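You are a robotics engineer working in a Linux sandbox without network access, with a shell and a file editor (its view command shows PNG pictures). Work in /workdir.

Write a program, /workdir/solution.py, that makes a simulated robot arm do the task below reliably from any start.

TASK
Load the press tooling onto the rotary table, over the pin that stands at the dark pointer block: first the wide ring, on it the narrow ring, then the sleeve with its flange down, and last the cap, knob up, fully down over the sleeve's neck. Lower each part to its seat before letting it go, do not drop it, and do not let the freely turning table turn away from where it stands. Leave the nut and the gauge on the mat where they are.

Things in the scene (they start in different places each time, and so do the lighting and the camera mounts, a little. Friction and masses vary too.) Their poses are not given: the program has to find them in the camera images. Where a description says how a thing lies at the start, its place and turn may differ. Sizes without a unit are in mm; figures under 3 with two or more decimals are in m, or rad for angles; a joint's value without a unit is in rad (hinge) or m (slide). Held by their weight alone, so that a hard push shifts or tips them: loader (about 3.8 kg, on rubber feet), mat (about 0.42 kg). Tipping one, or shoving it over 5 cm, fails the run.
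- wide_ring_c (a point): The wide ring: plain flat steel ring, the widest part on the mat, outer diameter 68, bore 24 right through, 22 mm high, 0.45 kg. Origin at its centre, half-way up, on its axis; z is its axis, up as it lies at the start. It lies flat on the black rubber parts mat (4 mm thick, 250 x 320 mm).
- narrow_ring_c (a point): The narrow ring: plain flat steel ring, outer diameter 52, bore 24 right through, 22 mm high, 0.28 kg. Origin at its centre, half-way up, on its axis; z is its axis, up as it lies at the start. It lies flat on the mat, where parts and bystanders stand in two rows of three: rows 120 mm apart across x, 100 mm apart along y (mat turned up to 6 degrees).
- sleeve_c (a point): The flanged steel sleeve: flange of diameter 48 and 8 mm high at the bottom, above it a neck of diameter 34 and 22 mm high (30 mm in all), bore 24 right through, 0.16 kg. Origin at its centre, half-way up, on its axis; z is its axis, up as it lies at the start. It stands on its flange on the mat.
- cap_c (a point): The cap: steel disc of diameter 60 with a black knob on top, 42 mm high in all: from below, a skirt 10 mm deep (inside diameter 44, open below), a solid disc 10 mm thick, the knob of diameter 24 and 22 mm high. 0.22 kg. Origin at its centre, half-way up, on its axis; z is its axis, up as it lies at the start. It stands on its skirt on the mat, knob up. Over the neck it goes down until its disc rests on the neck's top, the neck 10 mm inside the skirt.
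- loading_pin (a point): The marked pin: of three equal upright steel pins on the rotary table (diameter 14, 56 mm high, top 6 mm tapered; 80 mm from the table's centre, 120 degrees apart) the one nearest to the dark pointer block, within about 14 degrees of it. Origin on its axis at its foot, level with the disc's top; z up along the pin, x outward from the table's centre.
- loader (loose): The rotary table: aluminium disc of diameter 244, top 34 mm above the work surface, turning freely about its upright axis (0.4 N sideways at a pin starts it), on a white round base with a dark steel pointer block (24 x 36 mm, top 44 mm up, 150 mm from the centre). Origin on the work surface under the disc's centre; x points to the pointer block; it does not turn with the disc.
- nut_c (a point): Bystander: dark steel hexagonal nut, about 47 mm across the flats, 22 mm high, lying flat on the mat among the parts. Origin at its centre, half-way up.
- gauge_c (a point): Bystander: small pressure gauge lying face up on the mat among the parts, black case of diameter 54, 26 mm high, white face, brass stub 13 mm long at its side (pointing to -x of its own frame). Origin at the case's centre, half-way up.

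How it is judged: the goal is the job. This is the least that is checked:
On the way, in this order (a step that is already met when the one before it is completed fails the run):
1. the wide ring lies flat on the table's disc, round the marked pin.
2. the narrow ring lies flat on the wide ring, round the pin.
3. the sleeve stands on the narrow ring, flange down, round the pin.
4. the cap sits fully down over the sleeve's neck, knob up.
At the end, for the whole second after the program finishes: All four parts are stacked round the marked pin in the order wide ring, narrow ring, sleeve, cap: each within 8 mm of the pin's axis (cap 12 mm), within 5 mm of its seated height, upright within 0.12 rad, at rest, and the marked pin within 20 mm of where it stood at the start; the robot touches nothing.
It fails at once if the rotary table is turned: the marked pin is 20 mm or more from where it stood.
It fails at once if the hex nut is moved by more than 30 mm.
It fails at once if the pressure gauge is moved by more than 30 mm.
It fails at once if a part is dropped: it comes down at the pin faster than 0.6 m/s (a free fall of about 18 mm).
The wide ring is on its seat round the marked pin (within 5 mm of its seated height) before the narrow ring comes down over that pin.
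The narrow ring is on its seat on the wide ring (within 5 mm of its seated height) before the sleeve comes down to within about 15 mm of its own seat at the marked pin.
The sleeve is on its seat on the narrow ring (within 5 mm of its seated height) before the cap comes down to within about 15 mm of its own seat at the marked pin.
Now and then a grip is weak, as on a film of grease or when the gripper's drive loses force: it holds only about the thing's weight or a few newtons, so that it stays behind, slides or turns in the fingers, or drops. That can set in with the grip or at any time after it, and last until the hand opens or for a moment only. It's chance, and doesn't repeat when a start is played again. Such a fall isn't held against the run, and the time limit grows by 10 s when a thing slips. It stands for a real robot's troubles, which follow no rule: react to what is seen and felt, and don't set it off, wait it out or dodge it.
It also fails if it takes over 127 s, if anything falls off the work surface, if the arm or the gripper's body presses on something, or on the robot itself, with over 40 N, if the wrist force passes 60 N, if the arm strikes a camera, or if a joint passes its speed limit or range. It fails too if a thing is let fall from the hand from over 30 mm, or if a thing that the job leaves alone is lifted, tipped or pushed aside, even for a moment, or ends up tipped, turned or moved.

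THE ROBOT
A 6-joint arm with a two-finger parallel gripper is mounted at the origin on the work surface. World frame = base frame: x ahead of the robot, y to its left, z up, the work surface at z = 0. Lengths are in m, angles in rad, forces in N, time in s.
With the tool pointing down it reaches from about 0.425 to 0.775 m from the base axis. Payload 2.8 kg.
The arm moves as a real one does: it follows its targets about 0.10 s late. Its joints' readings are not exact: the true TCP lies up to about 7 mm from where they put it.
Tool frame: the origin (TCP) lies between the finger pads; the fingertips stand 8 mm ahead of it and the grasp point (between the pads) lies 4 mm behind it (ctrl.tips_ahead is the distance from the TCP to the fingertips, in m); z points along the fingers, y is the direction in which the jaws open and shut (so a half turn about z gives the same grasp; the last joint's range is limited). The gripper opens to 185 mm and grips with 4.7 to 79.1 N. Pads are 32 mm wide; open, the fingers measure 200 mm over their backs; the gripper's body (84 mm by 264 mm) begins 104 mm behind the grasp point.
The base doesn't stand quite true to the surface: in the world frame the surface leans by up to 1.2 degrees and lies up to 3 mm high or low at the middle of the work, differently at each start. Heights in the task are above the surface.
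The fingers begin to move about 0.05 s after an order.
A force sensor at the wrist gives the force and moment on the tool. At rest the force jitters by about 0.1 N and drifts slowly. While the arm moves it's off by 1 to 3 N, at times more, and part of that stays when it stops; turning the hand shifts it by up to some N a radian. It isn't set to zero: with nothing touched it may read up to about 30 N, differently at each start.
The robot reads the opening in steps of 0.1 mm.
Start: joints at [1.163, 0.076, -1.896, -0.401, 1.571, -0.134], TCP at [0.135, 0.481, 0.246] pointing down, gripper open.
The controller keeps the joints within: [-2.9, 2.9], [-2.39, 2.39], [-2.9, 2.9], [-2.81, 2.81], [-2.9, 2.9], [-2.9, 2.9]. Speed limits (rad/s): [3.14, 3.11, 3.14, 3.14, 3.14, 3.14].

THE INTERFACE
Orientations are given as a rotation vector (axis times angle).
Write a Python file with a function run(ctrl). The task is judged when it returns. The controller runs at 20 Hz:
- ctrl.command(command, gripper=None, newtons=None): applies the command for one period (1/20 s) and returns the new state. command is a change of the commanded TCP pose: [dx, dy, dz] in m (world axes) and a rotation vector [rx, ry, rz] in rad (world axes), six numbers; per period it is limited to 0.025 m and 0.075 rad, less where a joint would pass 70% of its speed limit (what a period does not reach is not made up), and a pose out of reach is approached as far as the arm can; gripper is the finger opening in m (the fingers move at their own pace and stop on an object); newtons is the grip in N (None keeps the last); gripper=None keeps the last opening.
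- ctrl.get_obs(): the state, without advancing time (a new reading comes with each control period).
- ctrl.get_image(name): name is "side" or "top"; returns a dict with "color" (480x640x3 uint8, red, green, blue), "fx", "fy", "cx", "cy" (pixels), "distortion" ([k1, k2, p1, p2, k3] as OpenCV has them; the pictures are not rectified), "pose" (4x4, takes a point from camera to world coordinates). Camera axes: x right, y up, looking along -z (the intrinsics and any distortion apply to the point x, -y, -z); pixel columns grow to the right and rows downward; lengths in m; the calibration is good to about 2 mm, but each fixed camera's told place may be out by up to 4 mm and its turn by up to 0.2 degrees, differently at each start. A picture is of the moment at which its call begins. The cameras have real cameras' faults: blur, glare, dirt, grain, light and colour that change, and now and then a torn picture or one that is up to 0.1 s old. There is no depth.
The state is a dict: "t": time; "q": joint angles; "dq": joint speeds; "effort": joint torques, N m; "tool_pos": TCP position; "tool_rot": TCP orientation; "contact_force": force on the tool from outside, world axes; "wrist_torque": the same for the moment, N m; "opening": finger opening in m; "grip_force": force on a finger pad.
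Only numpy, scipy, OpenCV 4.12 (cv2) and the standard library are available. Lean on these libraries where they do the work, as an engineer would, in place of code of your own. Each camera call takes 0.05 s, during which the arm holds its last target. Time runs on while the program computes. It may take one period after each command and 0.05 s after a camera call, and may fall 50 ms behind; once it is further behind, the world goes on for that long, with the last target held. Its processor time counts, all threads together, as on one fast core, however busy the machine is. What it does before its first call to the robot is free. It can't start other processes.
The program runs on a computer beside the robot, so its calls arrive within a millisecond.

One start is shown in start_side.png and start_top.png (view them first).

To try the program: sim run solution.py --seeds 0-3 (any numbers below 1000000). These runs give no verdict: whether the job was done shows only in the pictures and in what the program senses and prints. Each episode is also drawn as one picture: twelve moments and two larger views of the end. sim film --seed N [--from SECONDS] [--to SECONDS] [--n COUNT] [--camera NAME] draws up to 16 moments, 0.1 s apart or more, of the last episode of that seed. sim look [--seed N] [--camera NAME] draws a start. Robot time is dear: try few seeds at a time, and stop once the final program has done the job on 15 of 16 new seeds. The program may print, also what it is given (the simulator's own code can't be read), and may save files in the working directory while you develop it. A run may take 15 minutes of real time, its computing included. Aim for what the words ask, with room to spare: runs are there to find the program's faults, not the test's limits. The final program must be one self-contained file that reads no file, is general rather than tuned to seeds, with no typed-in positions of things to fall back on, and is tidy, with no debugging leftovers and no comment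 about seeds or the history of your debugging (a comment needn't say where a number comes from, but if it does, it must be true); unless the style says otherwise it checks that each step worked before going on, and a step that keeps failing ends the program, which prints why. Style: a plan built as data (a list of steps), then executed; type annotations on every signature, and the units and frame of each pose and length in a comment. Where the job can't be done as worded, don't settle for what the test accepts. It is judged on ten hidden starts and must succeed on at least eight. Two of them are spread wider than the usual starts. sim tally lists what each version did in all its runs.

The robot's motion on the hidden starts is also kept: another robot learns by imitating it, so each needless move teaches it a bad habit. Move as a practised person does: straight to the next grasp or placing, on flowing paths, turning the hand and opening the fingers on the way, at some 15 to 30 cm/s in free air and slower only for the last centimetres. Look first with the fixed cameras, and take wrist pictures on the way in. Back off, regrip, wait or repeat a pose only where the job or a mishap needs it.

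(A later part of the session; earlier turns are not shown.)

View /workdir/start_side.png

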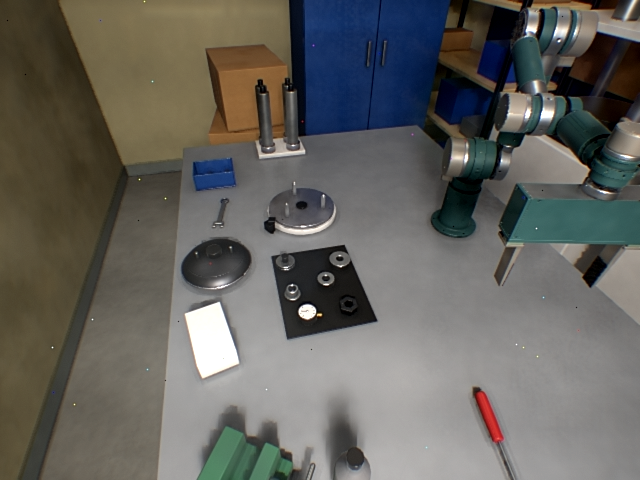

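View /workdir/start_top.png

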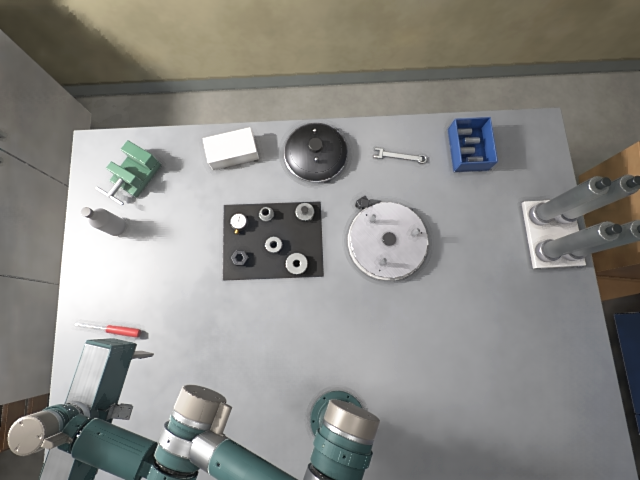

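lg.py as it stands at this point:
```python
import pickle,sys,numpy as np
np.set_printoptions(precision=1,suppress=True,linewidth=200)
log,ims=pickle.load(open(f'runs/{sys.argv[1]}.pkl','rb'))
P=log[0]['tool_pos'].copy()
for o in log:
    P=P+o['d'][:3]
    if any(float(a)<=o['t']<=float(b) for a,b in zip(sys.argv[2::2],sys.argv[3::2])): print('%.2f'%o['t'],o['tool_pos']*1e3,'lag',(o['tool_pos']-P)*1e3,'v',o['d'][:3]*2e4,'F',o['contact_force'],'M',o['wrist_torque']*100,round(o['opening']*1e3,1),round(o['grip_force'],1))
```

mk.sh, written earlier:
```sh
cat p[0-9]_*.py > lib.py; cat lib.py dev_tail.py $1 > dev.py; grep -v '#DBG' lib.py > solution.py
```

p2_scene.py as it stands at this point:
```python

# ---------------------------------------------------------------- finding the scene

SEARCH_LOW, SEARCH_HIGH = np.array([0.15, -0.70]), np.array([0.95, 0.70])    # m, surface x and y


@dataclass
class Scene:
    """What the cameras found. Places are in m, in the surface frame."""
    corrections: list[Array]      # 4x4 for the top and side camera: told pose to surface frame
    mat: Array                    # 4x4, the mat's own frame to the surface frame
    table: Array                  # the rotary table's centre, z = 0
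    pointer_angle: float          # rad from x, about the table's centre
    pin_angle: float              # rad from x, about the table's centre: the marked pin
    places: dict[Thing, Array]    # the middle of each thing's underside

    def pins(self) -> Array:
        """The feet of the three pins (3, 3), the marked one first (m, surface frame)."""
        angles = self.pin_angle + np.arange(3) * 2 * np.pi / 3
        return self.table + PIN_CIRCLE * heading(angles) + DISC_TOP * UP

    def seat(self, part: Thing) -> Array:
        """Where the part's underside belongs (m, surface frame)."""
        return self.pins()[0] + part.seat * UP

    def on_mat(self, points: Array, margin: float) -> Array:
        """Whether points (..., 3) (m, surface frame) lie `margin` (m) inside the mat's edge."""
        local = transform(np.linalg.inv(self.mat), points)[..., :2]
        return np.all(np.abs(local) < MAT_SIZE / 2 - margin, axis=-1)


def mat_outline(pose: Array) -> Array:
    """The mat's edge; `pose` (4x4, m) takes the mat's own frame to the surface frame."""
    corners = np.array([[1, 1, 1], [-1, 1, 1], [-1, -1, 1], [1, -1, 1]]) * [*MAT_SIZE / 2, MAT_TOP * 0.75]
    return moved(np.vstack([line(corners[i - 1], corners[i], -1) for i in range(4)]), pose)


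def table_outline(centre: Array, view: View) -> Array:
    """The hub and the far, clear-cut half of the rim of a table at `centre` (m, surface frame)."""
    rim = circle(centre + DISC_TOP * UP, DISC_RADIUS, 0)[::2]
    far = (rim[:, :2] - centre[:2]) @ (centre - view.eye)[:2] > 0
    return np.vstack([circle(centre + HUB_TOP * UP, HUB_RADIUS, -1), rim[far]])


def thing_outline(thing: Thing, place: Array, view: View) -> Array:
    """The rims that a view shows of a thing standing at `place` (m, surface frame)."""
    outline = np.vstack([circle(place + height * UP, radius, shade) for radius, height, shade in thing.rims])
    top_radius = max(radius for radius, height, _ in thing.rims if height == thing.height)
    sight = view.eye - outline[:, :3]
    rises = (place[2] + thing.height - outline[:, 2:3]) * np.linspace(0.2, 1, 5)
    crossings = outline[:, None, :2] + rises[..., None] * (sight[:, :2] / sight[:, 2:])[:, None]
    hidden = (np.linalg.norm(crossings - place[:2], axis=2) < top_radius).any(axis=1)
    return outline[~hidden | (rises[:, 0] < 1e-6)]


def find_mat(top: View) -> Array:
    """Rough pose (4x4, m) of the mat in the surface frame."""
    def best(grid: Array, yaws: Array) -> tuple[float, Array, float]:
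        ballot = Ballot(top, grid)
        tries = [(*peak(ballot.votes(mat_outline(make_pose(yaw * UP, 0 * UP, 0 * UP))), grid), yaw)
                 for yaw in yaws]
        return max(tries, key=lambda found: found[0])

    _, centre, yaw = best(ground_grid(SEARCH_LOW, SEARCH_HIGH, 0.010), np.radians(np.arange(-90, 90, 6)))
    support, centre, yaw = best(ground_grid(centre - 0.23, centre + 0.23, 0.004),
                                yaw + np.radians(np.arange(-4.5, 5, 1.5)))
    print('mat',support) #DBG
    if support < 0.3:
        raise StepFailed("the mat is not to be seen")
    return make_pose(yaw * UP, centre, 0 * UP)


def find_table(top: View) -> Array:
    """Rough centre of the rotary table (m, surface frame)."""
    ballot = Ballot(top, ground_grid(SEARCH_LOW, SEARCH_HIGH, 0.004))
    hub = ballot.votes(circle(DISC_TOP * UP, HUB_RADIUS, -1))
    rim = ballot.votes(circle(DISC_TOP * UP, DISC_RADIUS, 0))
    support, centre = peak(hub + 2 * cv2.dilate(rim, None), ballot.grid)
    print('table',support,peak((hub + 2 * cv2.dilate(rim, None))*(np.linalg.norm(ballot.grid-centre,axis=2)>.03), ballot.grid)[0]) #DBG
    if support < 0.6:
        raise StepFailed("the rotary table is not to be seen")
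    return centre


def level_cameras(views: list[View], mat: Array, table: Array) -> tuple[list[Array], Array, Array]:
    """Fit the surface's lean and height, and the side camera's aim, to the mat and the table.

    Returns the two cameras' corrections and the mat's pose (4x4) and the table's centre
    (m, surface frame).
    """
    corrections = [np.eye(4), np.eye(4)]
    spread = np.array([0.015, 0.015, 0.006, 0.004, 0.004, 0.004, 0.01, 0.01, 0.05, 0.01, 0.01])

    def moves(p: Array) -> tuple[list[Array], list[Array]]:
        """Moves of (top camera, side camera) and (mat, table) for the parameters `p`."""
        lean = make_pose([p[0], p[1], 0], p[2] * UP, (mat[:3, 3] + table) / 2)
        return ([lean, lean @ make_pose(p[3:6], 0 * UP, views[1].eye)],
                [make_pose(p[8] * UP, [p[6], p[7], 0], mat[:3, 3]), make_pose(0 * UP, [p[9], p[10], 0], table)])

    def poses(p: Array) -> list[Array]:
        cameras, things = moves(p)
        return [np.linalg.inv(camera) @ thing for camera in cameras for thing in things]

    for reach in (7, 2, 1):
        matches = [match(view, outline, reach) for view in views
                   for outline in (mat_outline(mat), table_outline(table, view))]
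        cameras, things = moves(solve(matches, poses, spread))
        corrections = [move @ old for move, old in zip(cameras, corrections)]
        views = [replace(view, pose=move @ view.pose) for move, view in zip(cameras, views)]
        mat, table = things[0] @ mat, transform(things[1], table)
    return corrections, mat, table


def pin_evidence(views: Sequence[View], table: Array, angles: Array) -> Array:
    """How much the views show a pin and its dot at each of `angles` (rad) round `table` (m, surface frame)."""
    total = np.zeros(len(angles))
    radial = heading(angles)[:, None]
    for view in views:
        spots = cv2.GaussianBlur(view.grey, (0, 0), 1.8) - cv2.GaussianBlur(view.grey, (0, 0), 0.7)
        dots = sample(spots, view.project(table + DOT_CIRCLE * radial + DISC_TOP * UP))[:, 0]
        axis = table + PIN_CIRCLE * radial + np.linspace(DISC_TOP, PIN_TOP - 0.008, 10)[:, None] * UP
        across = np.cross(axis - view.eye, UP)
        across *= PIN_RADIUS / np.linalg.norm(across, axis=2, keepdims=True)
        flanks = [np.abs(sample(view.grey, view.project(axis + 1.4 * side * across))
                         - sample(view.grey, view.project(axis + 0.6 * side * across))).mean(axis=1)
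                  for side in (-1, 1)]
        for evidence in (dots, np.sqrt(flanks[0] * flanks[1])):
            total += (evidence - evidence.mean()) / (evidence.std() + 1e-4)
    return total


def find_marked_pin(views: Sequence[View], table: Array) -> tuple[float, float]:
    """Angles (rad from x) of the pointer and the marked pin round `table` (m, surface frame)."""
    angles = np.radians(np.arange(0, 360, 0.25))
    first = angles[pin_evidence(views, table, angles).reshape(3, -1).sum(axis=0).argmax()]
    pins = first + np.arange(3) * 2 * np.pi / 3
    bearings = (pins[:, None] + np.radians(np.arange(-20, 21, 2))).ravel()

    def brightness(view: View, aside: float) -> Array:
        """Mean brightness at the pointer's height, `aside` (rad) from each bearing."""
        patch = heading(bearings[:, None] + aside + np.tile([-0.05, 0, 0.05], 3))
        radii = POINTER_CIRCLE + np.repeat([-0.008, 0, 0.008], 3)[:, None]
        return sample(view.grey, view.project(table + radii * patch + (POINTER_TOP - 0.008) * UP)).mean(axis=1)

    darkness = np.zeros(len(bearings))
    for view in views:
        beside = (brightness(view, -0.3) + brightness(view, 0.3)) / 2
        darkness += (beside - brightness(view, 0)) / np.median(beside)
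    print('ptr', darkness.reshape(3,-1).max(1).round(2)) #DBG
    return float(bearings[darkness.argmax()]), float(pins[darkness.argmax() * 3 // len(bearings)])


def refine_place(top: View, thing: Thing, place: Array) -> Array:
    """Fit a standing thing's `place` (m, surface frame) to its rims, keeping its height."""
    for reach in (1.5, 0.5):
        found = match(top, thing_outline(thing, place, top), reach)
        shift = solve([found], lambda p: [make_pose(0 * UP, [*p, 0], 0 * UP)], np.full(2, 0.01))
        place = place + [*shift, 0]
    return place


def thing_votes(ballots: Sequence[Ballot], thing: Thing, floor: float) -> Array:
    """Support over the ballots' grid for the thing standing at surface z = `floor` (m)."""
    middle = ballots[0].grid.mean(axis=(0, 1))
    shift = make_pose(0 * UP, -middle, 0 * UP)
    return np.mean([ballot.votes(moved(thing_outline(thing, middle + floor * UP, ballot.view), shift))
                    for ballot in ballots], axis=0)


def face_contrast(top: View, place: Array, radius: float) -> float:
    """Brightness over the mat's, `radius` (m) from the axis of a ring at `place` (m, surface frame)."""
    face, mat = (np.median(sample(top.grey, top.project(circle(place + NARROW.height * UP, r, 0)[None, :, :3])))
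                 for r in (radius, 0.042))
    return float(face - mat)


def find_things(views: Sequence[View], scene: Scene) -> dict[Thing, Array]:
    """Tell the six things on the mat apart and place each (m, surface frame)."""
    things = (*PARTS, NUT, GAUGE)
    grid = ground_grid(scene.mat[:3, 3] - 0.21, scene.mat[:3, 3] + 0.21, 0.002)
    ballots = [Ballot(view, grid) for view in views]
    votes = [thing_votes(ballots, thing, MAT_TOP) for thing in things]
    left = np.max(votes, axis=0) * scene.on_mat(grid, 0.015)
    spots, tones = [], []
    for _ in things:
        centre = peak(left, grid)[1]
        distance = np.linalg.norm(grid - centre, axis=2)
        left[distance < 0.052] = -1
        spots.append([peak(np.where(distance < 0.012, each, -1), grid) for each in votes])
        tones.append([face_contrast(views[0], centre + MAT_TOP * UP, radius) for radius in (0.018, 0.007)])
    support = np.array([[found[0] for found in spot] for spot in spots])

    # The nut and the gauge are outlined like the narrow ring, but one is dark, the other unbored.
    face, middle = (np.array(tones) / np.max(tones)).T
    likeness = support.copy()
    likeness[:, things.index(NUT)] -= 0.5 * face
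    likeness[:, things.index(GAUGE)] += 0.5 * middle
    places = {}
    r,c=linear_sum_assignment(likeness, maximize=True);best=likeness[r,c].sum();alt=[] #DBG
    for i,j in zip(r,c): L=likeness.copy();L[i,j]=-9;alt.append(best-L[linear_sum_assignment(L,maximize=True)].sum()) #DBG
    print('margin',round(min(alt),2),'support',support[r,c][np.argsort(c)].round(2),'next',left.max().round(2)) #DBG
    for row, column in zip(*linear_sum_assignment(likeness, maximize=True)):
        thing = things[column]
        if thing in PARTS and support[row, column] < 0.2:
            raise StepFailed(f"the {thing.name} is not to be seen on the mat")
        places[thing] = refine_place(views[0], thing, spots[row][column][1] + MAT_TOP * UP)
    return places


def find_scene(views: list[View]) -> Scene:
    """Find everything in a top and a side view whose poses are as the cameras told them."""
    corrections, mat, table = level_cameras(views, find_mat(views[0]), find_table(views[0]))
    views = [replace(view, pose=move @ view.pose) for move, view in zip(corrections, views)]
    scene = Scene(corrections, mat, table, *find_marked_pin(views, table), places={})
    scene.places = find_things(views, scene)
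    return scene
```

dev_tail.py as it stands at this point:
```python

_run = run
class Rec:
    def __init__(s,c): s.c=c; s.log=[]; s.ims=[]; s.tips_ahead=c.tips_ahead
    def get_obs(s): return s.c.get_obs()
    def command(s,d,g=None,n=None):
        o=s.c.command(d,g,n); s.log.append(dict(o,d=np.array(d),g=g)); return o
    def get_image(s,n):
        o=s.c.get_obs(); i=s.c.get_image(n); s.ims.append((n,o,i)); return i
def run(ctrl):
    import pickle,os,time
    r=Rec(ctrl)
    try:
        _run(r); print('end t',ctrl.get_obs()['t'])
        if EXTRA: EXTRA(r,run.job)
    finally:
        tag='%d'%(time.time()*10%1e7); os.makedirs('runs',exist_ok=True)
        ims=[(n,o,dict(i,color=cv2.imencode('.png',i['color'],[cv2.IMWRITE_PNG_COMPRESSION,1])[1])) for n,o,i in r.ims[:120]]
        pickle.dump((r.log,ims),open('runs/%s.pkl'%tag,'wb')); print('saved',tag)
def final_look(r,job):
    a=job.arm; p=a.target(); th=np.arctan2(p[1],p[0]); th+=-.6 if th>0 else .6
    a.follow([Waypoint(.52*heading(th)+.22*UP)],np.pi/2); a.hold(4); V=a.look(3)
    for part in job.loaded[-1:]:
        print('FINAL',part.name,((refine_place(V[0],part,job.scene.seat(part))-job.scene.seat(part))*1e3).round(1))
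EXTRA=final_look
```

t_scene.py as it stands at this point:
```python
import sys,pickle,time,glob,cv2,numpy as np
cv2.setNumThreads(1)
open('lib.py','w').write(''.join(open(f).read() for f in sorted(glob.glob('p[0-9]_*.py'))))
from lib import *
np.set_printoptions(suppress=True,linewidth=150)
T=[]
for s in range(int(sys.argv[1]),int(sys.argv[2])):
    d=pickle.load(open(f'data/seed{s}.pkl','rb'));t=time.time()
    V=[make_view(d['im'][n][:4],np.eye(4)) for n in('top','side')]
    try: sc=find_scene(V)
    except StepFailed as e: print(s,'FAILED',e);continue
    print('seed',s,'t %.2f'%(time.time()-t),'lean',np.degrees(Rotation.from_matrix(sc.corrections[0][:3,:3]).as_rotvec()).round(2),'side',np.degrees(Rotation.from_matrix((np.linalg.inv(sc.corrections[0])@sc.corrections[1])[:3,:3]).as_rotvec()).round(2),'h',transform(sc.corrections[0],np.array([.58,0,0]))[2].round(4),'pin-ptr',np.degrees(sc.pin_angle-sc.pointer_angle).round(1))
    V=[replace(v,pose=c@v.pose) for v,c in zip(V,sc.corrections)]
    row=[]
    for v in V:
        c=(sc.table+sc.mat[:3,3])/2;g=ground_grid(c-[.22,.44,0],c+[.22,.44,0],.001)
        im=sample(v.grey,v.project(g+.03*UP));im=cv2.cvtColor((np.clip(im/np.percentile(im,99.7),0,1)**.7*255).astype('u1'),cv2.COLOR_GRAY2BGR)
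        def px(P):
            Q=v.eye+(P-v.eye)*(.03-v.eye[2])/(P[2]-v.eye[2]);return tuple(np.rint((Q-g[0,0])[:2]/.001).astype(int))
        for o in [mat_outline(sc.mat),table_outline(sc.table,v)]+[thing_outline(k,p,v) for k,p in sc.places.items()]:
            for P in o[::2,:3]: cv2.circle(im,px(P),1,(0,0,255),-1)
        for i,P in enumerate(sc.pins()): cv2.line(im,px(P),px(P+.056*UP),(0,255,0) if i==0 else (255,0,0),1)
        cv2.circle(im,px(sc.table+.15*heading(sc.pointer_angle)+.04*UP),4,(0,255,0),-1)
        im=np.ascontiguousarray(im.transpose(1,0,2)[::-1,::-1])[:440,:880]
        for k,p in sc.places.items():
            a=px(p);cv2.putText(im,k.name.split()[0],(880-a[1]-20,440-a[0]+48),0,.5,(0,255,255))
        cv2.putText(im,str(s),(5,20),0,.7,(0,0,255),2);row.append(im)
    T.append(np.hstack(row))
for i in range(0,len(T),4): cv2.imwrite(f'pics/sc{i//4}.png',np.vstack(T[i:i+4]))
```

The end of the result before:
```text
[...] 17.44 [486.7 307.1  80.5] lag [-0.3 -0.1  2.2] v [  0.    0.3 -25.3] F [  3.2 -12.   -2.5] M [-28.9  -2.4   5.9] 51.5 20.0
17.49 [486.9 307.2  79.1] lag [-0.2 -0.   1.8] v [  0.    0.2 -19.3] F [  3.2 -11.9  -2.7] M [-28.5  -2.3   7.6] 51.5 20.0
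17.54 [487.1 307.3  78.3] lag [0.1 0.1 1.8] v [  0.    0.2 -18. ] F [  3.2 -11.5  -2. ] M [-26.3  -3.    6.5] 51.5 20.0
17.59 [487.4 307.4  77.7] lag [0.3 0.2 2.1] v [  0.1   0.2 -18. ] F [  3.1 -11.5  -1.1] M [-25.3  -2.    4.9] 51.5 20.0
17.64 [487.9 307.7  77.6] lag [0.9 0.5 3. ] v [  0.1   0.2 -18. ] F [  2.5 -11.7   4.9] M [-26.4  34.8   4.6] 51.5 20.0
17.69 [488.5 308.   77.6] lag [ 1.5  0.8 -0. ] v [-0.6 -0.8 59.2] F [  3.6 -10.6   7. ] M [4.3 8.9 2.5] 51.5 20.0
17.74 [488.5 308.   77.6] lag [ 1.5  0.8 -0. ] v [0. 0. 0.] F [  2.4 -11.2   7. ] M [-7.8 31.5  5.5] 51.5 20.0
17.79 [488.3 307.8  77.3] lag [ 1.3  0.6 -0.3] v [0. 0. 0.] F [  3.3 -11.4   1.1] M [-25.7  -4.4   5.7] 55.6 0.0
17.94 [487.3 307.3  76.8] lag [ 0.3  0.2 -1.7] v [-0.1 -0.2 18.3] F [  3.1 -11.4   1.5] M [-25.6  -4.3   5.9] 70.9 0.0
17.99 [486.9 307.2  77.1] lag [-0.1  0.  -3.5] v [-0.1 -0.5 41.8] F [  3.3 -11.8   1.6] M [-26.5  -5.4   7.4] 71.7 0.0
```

```bash
cd /workdir; python3 - <<'E'
s=open('p2_scene.py').read()
s+='''
def find_fallen(views: Sequence[View], scene: Scene, part: Thing, near: Array) -> tuple[float, Array]:
    """The support for, and the place of, a part that came down about `near` (m, surface frame)."""
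    grid = ground_grid(near - 0.2, near + 0.2, 0.002)
    ballots = [Ballot(view, grid) for view in views]
    seat = scene.seat(part)
    from_table, from_pin = (np.linalg.norm((grid - centre)[..., :2], axis=2) for centre in (scene.table, seat))
    floors = [(MAT_TOP, scene.on_mat(grid, 0)), (0.0, ~scene.on_mat(grid, 0) & (from_table > DISC_RADIUS)),
              (DISC_TOP, from_table < DISC_RADIUS), (seat[2], from_pin < 0.012), (seat[2] + 0.011, from_pin < 0.03)]
    vacant = np.ones(grid.shape[:2], bool)
    for thing, place in scene.places.items():
        if thing is not part:
            vacant &= np.linalg.norm((grid - place)[..., :2], axis=2) > 0.025
    found = []
    for floor, region in floors:
        region = region & ((vacant & (from_table > 0.012)) | (floor >= seat[2] > DISC_TOP))
        support, place = peak(np.where(region, thing_votes(ballots, part, floor, False), -1), grid)
        found.append((support, place + floor * UP))
    print('  fallen',[(round(a,2),(b*1e3).round()) for a,b in found]) #DBG
    support, place = max(found, key=lambda each: each[0])
    return support, refine_place(views[0], part, place, False)

'''
s=s.replace('''def thing_outline(thing: Thing, place: Array, view: View) -> Array:
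    """The rims that a view shows of a thing standing at `place` (m, surface frame)."""
    outline = np.vstack([circle(place + height * UP, radius, shade) for radius, height, shade in thing.rims])
''','''def thing_outline(thing: Thing, place: Array, view: View, on_black: bool) -> Array:
    """The rims that a view shows of a thing standing at `place` (m, surface frame).

    Which side of a rim is the brighter is known only if the thing is `on_black` rubber.
    """
    outline = np.vstack([circle(place + height * UP, radius, shade * on_black)
                         for radius, height, shade in thing.rims])
''')
s=s.replace("def refine_place(top: View, thing: Thing, place: Array)","def refine_place(top: View, thing: Thing, place: Array, on_black: bool)").replace("thing_outline(thing, place, top), reach","thing_outline(thing, place, top, on_black), reach")
s=s.replace("thing: Thing, floor: float) -> Array","thing: Thing, floor: float, on_black: bool) -> Array").replace('''    return np.mean([ballot.votes(moved(thing_outline(thing, middle + floor * UP, ballot.view), shift))
                    for ballot in ballots], axis=0)''','''    outlines = [thing_outline(thing, middle + floor * UP, ballot.view, on_black) for ballot in ballots]
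    return np.mean([ballot.votes(moved(each, shift)) for ballot, each in zip(ballots, outlines)], axis=0)''')
s=s.replace("thing_votes(ballots, thing, MAT_TOP)","thing_votes(ballots, thing, MAT_TOP, True)").replace("[1] + MAT_TOP * UP)\n    return places","[1] + MAT_TOP * UP, True)\n    return places")
open('p2_scene.py','w').write(s)
s=open('dev_tail.py').read()
s=s[:s.index("    for part in job.loaded")]+'''    sc=job.scene
    for part in job.loaded[-1:]:
        print('FINAL',part.name,((refine_place(V[0],part,sc.seat(part),False)-sc.seat(part))*1e3).round(1),'pin moved mm',round((find_marked_pin(V,sc.table)[1]-sc.pin_angle)*80,1))
EXTRA=final_look
_rel=release
def release(job,part):
    job.arm.look(1); _rel(job,part)
'''
open('dev_tail.py','w').write(s)
E
sed -i 's/thing_outline(k,p,v)/thing_outline(k,p,v,True)/' t_scene.py
sh mk.sh; time sim run dev.py --seeds 0,3,4,5 | grep -v "^    \(mat\|table\|ptr\)"
```

```text
seed 0: ran (33.66 s, 1.36 s of it while the program computed)
  peaks (forces smoothed over 0.04 s; joint_speed as a share of its limit): {'wrist_N': 7.74, 'joint_speed': 0.24}
  printed:
    margin 0.5 support [0.82 0.77 0.66 0.61 0.65 0.78] next 0.18
      yaw wide ring 90.0 0.01
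      sight 3.54 [512. 392.  64.] pred [0. 0. 0.] seen [ 3.9  4.5 -1. ] [0.73 0.65]
      sight 4.54 [506. 389.  19.] pred [ 3.8  4.4 -1. ] seen [ 3.9  4.6 -1. ] [0.73 0.74]
      in_hand [-0.9  0.  14. ] 0.06758399999999999 20.002044435495918
      yaw wide ring 90.0 0.01
      sight 8.14 [ 585. -205.  119.] pred [ 1.9  2.2 -0.5] seen [ 5.6  1.7 -3.9] [0.73 0.46]
      touch 9.69 wide ring [ 0.6 -0.2 -2.7] [-1.   0.9 11. ]
      sight 10.04 [ 582. -204.   49.] pred [ 5.5  1.8 -3.8] seen [ 6.   1.5 -4.6] [0.66 0.54]
      yaw narrow ring 90.0 0.01
      sight 13.74 [493. 272.  20.] pred [ 4.6  4.3 -1.8] seen [ 4.5  4.5 -2. ] [0.71 0.73]
      in_hand [-0.2  0.  14.4] 0.05184 19.98475453365245
      yaw narrow ring 90.0 0.01
      touch 17.79 narrow ring [ 0.4 -0.4 -1.6] [-1.5  2.   9. ]
      sight 18.14 [ 582. -205.   73.] pred [ 5.8  1.6 -4.3] seen [ 6.   1.5 -4.3] [0.74 0.53]
      yaw sleeve 90.0 0.01
      sight 21.69 [600. 284.  27.] pred [ 4.5  4.3 -1.8] seen [ 3.9  4.4 -1.2] [0.63 0.74]
      in_hand [-0.1  0.  21.9] 0.032768 19.98291486481321
      yaw sleeve 90.0 0.01
      touch 25.39 sleeve [ 0.3 -0.1 -1.7] [-1.   1.7  7.3]
      sight 25.74 [ 582. -205.  102.] pred [ 5.8  1.6 -4.2] seen [ 6.3  1.4 -4.5] [0.74 0.47]
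      yaw cap 90.0 0.01
      sight 29.09 [435. 210.  40.] pred [ 4.9  4.2 -2.5] seen [ 4.6  3.8 -3.3] [0.56 0.68]
      in_hand [ 0.  -0.  33.2] 0.023295999999999997 19.97170426620869
      yaw cap 90.0 0.01
    Stopped: the cap is not in the fingers.
    end t 29.4417
    FINAL sleeve [ 2.6 -0.1  0. ] pin moved mm -0.7
    saved 2267674
seed 3: stopped at 10.80 s: the program stopped with an error, or used up its computing time (10.8 s, 0.65 s of it while the program computed)
  peaks (forces smoothed over 0.04 s; joint_speed as a share of its limit): {'wrist_N': 19.55, 'joint_speed': 0.29}
  printed:
    Traceback (most recent call last):
      File "/workdir/dev.py", line 953, in run
        if EXTRA: EXTRA(r,run.job)
                  ~~~~~^^^^^^^^^^^
      File "/workdir/dev.py", line 960, in final_look
        a.follow([Waypoint(.52*heading(th)+.22*UP)],np.pi/2); a.hold(4); V=a.look(3)
        ~~~~~~~~^^^^^^^^^^^^^^^^^^^^^^^^^^^^^^^^^^^^^^^^^^^^
      File "/workdir/dev.py", line 722, in follow
        raise Mishap("the hand met something on its way")
    program.Mishap: the hand met something on its way
    margin 0.25 support [0.46 0.7  0.46 0.58 0.34 0.78] next 0.14
      yaw wide ring 90.0 0.01
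      sight 5.25 [ 412. -293.   64.] pred [0. 0. 0.] seen [1.6 0.6 3.2] [0.74 0.49]
      sight 6.30 [ 411. -292.   15.] pred [1.6 0.6 3.2] seen [2.  0.3 2.5] [0.74 0.45]
      in_hand [-0.4 -0.  13.7] 0.06707199999999999 20.000708855188343
      yaw wide ring 90.0 0.01
      sight 9.20 [530.  79. 116.] pred [1.2 0.4 2.3] seen [0.4 1.5 1. ] [0.54 0.56]
      touch 10.35 wide ring [0.6 0.  5.5] [-4.1 -2.  19.7]
    Stopped: the wide ring stopped above its seat.
    end t 10.4
    saved 2267087
seed 4: ran (39.6 s, 1.35 s of it while the program computed)
  peaks (forces smoothed over 0.04 s; joint_speed as a share of its limit): {'wrist_N': 6.52, 'joint_speed': 0.34}
  printed:
    margin 0.27 support [0.78 0.72 0.5  0.59 0.31 0.8 ] next 0.11
      yaw wide ring 90.0 0.01
      sight 3.76 [496. 230.  64.] pred [0. 0. 0.] seen [-2.4  1.1 -1.3] [0.67 0.47]
      sight 4.76 [497. 229.  19.] pred [-2.3  1.1 -1.2] seen [-3.   1.2 -0.8] [0.59 0.5 ]
      in_hand [-0.3  0.  14.4] 0.066048 20.000557990861125
      yaw wide ring 90.0 0.01
      sight 8.46 [ 571. -388.  120.] pred [-1.1  0.5 -0.5] seen [-2.9  2.2  0.3] [0.58 0.27]
      touch 10.06 wide ring [ 0.7 -0.5 -1.6] [-1.3  0.7  9.3]
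      sight 10.41 [ 574. -389.   46.] pred [-2.9  2.2  0.3] seen [-1.4  1.1 -0.2] [0.64 0.3 ]
      yaw narrow ring 90.0 0.01
      sight 14.41 [623. 187.  19.] pred [-2.6  1.1 -0.9] seen [-2.8  1.1 -0.9] [0.56 0.57]
      in_hand [-0.4  0.  14.5] 0.050432 20.000476674176753
      yaw narrow ring 90.0 0.01
      touch 18.86 narrow ring [ 0.4 -0.2 -2.4] [-0.6  1.4  7.2]
      sight 19.21 [ 572. -388.   67.] pred [-2.   1.5  0. ] seen [-2.   1.  -0.7] [0.62 0.29]
      yaw sleeve 90.0 0.01
      sight 22.66 [461.  56.  27.] pred [-2.7  1.2 -0.9] seen [-2.7 -0.1 -2.5] [0.58 0.47]
      in_hand [ 1.5 -0.  20.7] 0.032383999999999996 19.998471870194408
      yaw sleeve 90.0 0.01
      touch 26.21 sleeve [ 0.6 -0.4 -0.2] [-1.1  1.7  6.3]
      sight 26.56 [ 573. -390.   98.] pred [-2.2  1.6 -0.1] seen [-2.   1.6  0.2] [0.55 0.27]
      yaw cap 90.0 0.01
      sight 30.26 [463. 140.  40.] pred [-2.7  0.5 -1.8] seen [-2.5  1.2 -1.2] [0.49 0.51]
      in_hand [ 0.  -0.  34.1] 0.023295999999999997 19.999504387378693
      yaw cap 90.0 0.01
      touch 34.21 cap [ 0.6 -0.4 -0.9] [-0.7  1.6  6.3]
      sight 34.56 [ 573. -389.  130.] pred [-2.4  1.8  0.2] seen None [0.57 0.18]
    end t 35.2083
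    FINAL cap [-0.7  2.2  0. ] pin moved mm 3.1
    saved 2267586
seed 5: ran (37.74 s, 1.44 s of it while the program computed)
  peaks (forces smoothed over 0.04 s; joint_speed as a share of its limit): {'wrist_N': 10.99, 'joint_speed': 0.38}
  printed:
    margin 0.32 support [0.54 0.74 0.59 0.62 0.41 0.76] next 0.2
      yaw wide ring 75.0 0.01
      sight 5.17 [ 452. -250.   64.] pred [0. 0. 0.] seen [-0.1  1.9 -1.3] [0.73 0.53]
      sight 6.17 [ 452. -251.   20.] pred [-0.1  1.9 -1.3] seen [ 0.1  1.9 -0.7] [0.72 0.56]
      in_hand [-0.5 -0.  14.9] 0.066944 20.001624014512345
      yaw wide ring 130.0 0.01
      sight 9.57 [459. 279. 120.] pred [-0.1  1.1 -0.7] seen [-1.3  2.   0.4] [0.52 0.68]
      touch 11.07 wide ring [1.3 0.3 0.7] [-1.8 -1.1 12.6]
      sight 11.42 [460. 278.  49.] pred [-1.2  2.   0.5] seen [-0.6  2.8  1. ] [0.47 0.65]
      yaw narrow ring 90.0 0.01
      sight 14.82 [ 538. -133.   20.] pred [-0.1  2.2 -0.5] seen [-1.   1.1 -0.5] [0.69 0.62]
      in_hand [ 1.2  0.  15.1] 0.051328 19.99306470836018
      yaw narrow ring 90.0 0.01
      touch 18.52 narrow ring [1.  0.8 1.2] [-1.4 -2.1  9.3]
      sight 18.87 [460. 276.  71.] pred [-0.9  2.4  0.7] seen [-0.5  2.4  0.1] [0.66 0.68]
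      yaw sleeve 90.0 0.01
      sight 21.82 [437. -47.  27.] pred [-0.5  2.  -0.4] seen [-0.3  1.3 -1.5] [0.64 0.59]
      in_hand [-0.4 -0.  21.6] 0.03392 19.99001754480105
      yaw sleeve 90.0 0.01
      touch 24.92 sleeve [1.1 0.9 0.4] [-1.  -1.5  8.9]
      sight 25.27 [460. 278.  98.] pred [-0.9  2.3  0.4] seen [-0.5  2.5  0.5] [0.67 0.65]
      yaw cap 90.0 0.01
      sight 28.82 [ 539. -221.   39.] pred [-0.6  1.4 -0.6] seen [-0.7  2.4  0.1] [0.73 0.62]
      in_hand [-0.2 -0.  34.6] 0.023295999999999997 19.991422135935863
      yaw cap 90.0 0.01
      touch 32.57 cap [1.1 0.8 0.5] [-1.  -1.4  9.2]
      sight 32.92 [460. 278. 131.] pred [-0.9  2.3  0.4] seen [-1.   2.1  0.2] [0.67 0.68]
    end t 33.5667
    FINAL cap [-3.1 -5.3  0. ] pin moved mm -0.3
    saved 2267569
seed 0 drawn, picture: /workdir/pics/film_18_0.png
seed 3 drawn, picture: /workdir/pics/film_18_3.png
seed 4 drawn, picture: /workdir/pics/film_18_4.png
seed 5 drawn, picture: /workdir/pics/film_18_5.png
4 run

real	1m38.656s
user	0m0.041s
sys	0m0.004s
```

```bash
cd /workdir; wc -l p*.py; python3 lg.py 2267674 28.7 30.3; cat > rl.py <<'E'
import pickle,cv2,numpy as np
from lib import *
np.set_printoptions(suppress=True,linewidth=170,precision=2)
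def load(tag):
    log,ims=pickle.load(open(f'runs/{tag}.pkl','rb'));G=[]
    for n,o,i in ims:
        i['color']=cv2.imdecode(i['color'],1)
        if n=='top' and(not G or G[-1]['side']): G.append(dict(top=[],side=[],o=o))
        if not G: continue
        G[-1][n].append(i)
    return log,G
def views(g,C): return [make_view(g[n],c) for n,c in zip(('top','side'),C)]
def crop(g,n,v,c,h,S,ms=()):
    u=np.rint(v.project(c[None])[0]).astype(int);a=np.mean([i['color'] for i in g[n]],0)[...,::-1]
    a=cv2.copyMakeBorder(a,100,100,100,100,0)[u[1]+100-h:u[1]+100+h,u[0]+100-h:u[0]+100+h]
    a=cv2.resize((np.clip(a/np.percentile(a,99.5),0,1)**.75*255).astype('u1'),None,fx=S,fy=S,interpolation=cv2.INTER_CUBIC)
    for P,col in ms:
        for p in P: cv2.circle(a,tuple(((p-u+h+.5)*S).astype(int)),1,col,-1)
    return a
E
cat > t1.py <<'E'
from rl import *
rows=[]
for tag,k in(('2267087',3),('2267586',-2),('2267569',-2)):
    log,G=load(tag);sc=find_scene(views(G[0],[np.eye(4)]*2));V0=views(G[0],sc.corrections);r=[]
    g=G[k];V=views(g,sc.corrections);o=g['o'];H=sc.corrections[0]@make_pose(o['tool_rot'],o['tool_pos'],0*UP);find_hand(V,H,o['q'][0]);sup,mv,M,st=find_hand.dbg
    for n,v,m in zip(('top','side'),V,M): r.append(crop(g,n,v,H[:3,3]+.16*UP,60,4,[(v.project(transform(st,m.points)),(0,0,255))]))
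    r.append(crop(G[0],'side',V0[1],sc.table,60,4,[(V0[1].project(table_outline(sc.table,V0[1])[:,:3]),(0,0,255))]))
    if tag=='2267087': r.append(crop(G[0],'side',V0[1],sc.mat[:3,3],60,4,[(V0[1].project(mat_outline(sc.mat)[:,:3]),(0,0,255))]))
    else:
        v=views(G[-1],sc.corrections)[0];r.append(crop(G[-1],'top',v,sc.seat(CAP),24,10,[(v.project(thing_outline(CAP,sc.seat(CAP),v,0)[:,:3]),(0,0,255))]))
    rows.append(np.hstack(r))
cv2.imwrite('pics/r.png',np.vstack(rows))
E
python3 t1.py >/dev/null
```

View /workdir/pics/r.png

```text
   71 p0_head.py
  203 p1_img.py
  243 p2_scene.py
   62 p3_hand.py
  168 p4_arm.py
  191 p5_job.py
  938 total
28.74 [435.7 209.1  46.2] lag [ 1.6 -0.2  4.9] v [  0.2   0.2 -14.6] F [  4.1  14.  -22. ] M [ 39.5 -31.3 -12.4] 44.0 0.0
28.79 [435.2 209.1  43.9] lag [ 1.  -0.2  2.5] v [0. 0. 0.] F [  4.1  13.5 -22.7] M [ 37.8 -30.1 -12.9] 44.0 0.0
28.84 [434.6 209.1  42.5] lag [ 0.4 -0.2  1.1] v [0. 0. 0.] F [  3.9  13.6 -23.2] M [ 39.1 -28.4 -12.8] 39.9 0.0
28.89 [434.4 209.2  42.1] lag [ 0.3 -0.1  0.7] v [0. 0. 0.] F [  4.1  13.4 -22.5] M [ 37.3 -28.6 -11.5] 32.4 0.0
29.14 [434.5 209.6  42.3] lag [ 0.3  0.3 -0.7] v [-0.3 -0.4 32.6] F [  4.5  13.2 -22.7] M [ 35.6 -24.3 -12. ] 23.3 20.0
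29.19 [434.5 209.6  42.3] lag [ 0.3  0.3 -2.4] v [-0.3 -0.4 32.6] F [  4.4  13.5 -23.4] M [ 42.  -28.6 -14.5] 23.3 20.0
29.24 [434.1 209.5  42.6] lag [ 0.   0.2 -5.5] v [-0.7 -0.8 70.2] F [  6.2  13.5 -23.1] M [ 45.6 -67.5 -11.8] 23.3 20.0
29.29 [432.6 208.9  43.5] lag [-1.4 -0.3 -9.8] v [ -1.   -1.1 104.5] F [  4.7  13.4 -25.1] M [ 39.3 -42.  -13.8] 23.3 20.0
29.34 [430.7 208.3  46. ] lag [ -3.3  -0.8 -14. ] v [ -1.3  -1.4 133.7] F [  4.3  13.9 -24.9] M [ 39.6 -35.6 -15.7] 23.2 20.0
29.39 [429.4 207.9  50.6] lag [ -4.5  -1.1 -17.7] v [ -1.6  -1.8 164.2] F [  3.6  13.6 -25.4] M [ 37.5 -31.6 -12.8] 22.8 20.0
29.44 [429.1 207.8  57.4] lag [ -4.8  -1.1 -20.6] v [ -1.9  -2.1 193.7] F [  4.4  13.1 -22.9] M [ 33.3 -35.9 -14.1] 17.2 0.0
29.49 [429.5 208.   66. ] lag [ -4.9   1.5 -13.2] v [ 12.5 -49.8  24.9] F [  3.4  13.8 -22.8] M [ 37.  -26.2 -12.6] 13.8 0.0
29.54 [431.6 208.5  74.7] lag [-3.4  4.5 -5.7] v [ 12.5 -49.8  24.9] F [  4.   15.4 -20.1] M [ 47.8 -32.8 -13.6] 12.7 0.0
29.59 [433.1 207.7  79.5] lag [-2.6  6.2 -2.1] v [ 12.5 -49.8  24.9] F [  4.   14.5 -20.4] M [ 45.6 -32.7 -12.2] 12.2 0.0
29.64 [433.3 205.4  80.9] lag [-3.   6.4 -2. ] v [ 12.5 -49.8  24.9] F [  4.4  14.1 -22.3] M [ 41.8 -30.3 -13.6] 12.0 0.0
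29.69 [433.3 202.4  81. ] lag [-4.5  9.3 -4.9] v [  29.8 -119.1   59.6] F [  4.2  14.6 -23.1] M [ 47.9 -31.4 -14. ] 12.0 0.0
29.74 [433.6 197.9  81.7] lag [-5.8 11.5 -7.6] v [  33.1 -131.9   66. ] F [  4.2  15.1 -23.4] M [ 49.6 -27.2 -14.3] 12.0 0.0
29.79 [435.  192.   83.9] lag [-6.4 13.5 -9.3] v [  39.6 -158.    79. ] F [  3.9  15.5 -23.2] M [ 48.8 -30.1 -14.3] 12.0 0.0
29.84 [437.4 184.8  87.6] lag [ -6.4  15.6 -10.2] v [  46.6 -185.9   93. ] F [  4.1  14.5 -23. ] M [ 45.6 -30.3 -12.8] 12.0 0.0
29.89 [440.  176.4  92.2] lag [ -6.4  17.7 -10.9] v [  52.7 -210.5  105.3] F [  4.4  14.8 -23.3] M [ 48.1 -30.9 -12.1] 12.0 0.0
29.94 [442.7 166.7  97.2] lag [ -6.6  19.6 -11.7] v [  58.  -231.4  115.8] F [  4.5  14.9 -23.1] M [ 47.1 -31.  -12.2] 12.0 0.0
29.99 [445.4 155.9 102.6] lag [ -6.9  20.7 -12.2] v [  59.6 -237.8  119. ] F [  4.3  15.  -23.4] M [ 44.3 -30.6 -12.9] 12.0 0.0
30.04 [448.4 144.4 108.5] lag [ -6.9  21.  -12.3] v [  59.6 -237.8  119. ] F [  4.2  13.4 -22.8] M [ 40.8 -31.4 -13.9] 12.0 0.0
30.09 [451.5 132.5 114.6] lag [ -6.7  21.  -12.1] v [  59.6 -237.8  119. ] F [  4.   13.6 -22.2] M [ 41.3 -32.  -13.9] 12.0 0.0
30.14 [454.7 120.5 120.7] lag [ -6.6  20.9 -11.9] v [  59.6 -237.8  119. ] F [  4.   13.3 -21.4] M [ 39.6 -33.2 -13.1] 12.0 0.0
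30.19 [457.7 108.4 126.8] lag [ -6.5  20.8 -11.8] v [  59.6 -237.8  119. ] F [  4.3  13.2 -22.3] M [ 38.6 -32.4 -14.2] 12.0 0.0
30.24 [460.7  96.4 132.8] lag [ -6.4  20.7 -11.8] v [  59.6 -237.8  119. ] F [  4.6  13.4 -23. ] M [ 40.4 -30.9 -12.8] 12.0 0.0
30.29 [463.7  84.5 138.8] lag [ -6.4  20.6 -11.8] v [  59.6 -237.8  119. ] F [  4.9  13.7 -22.5] M [ 39.1 -32.5 -13.3] 12.0 0.0
```

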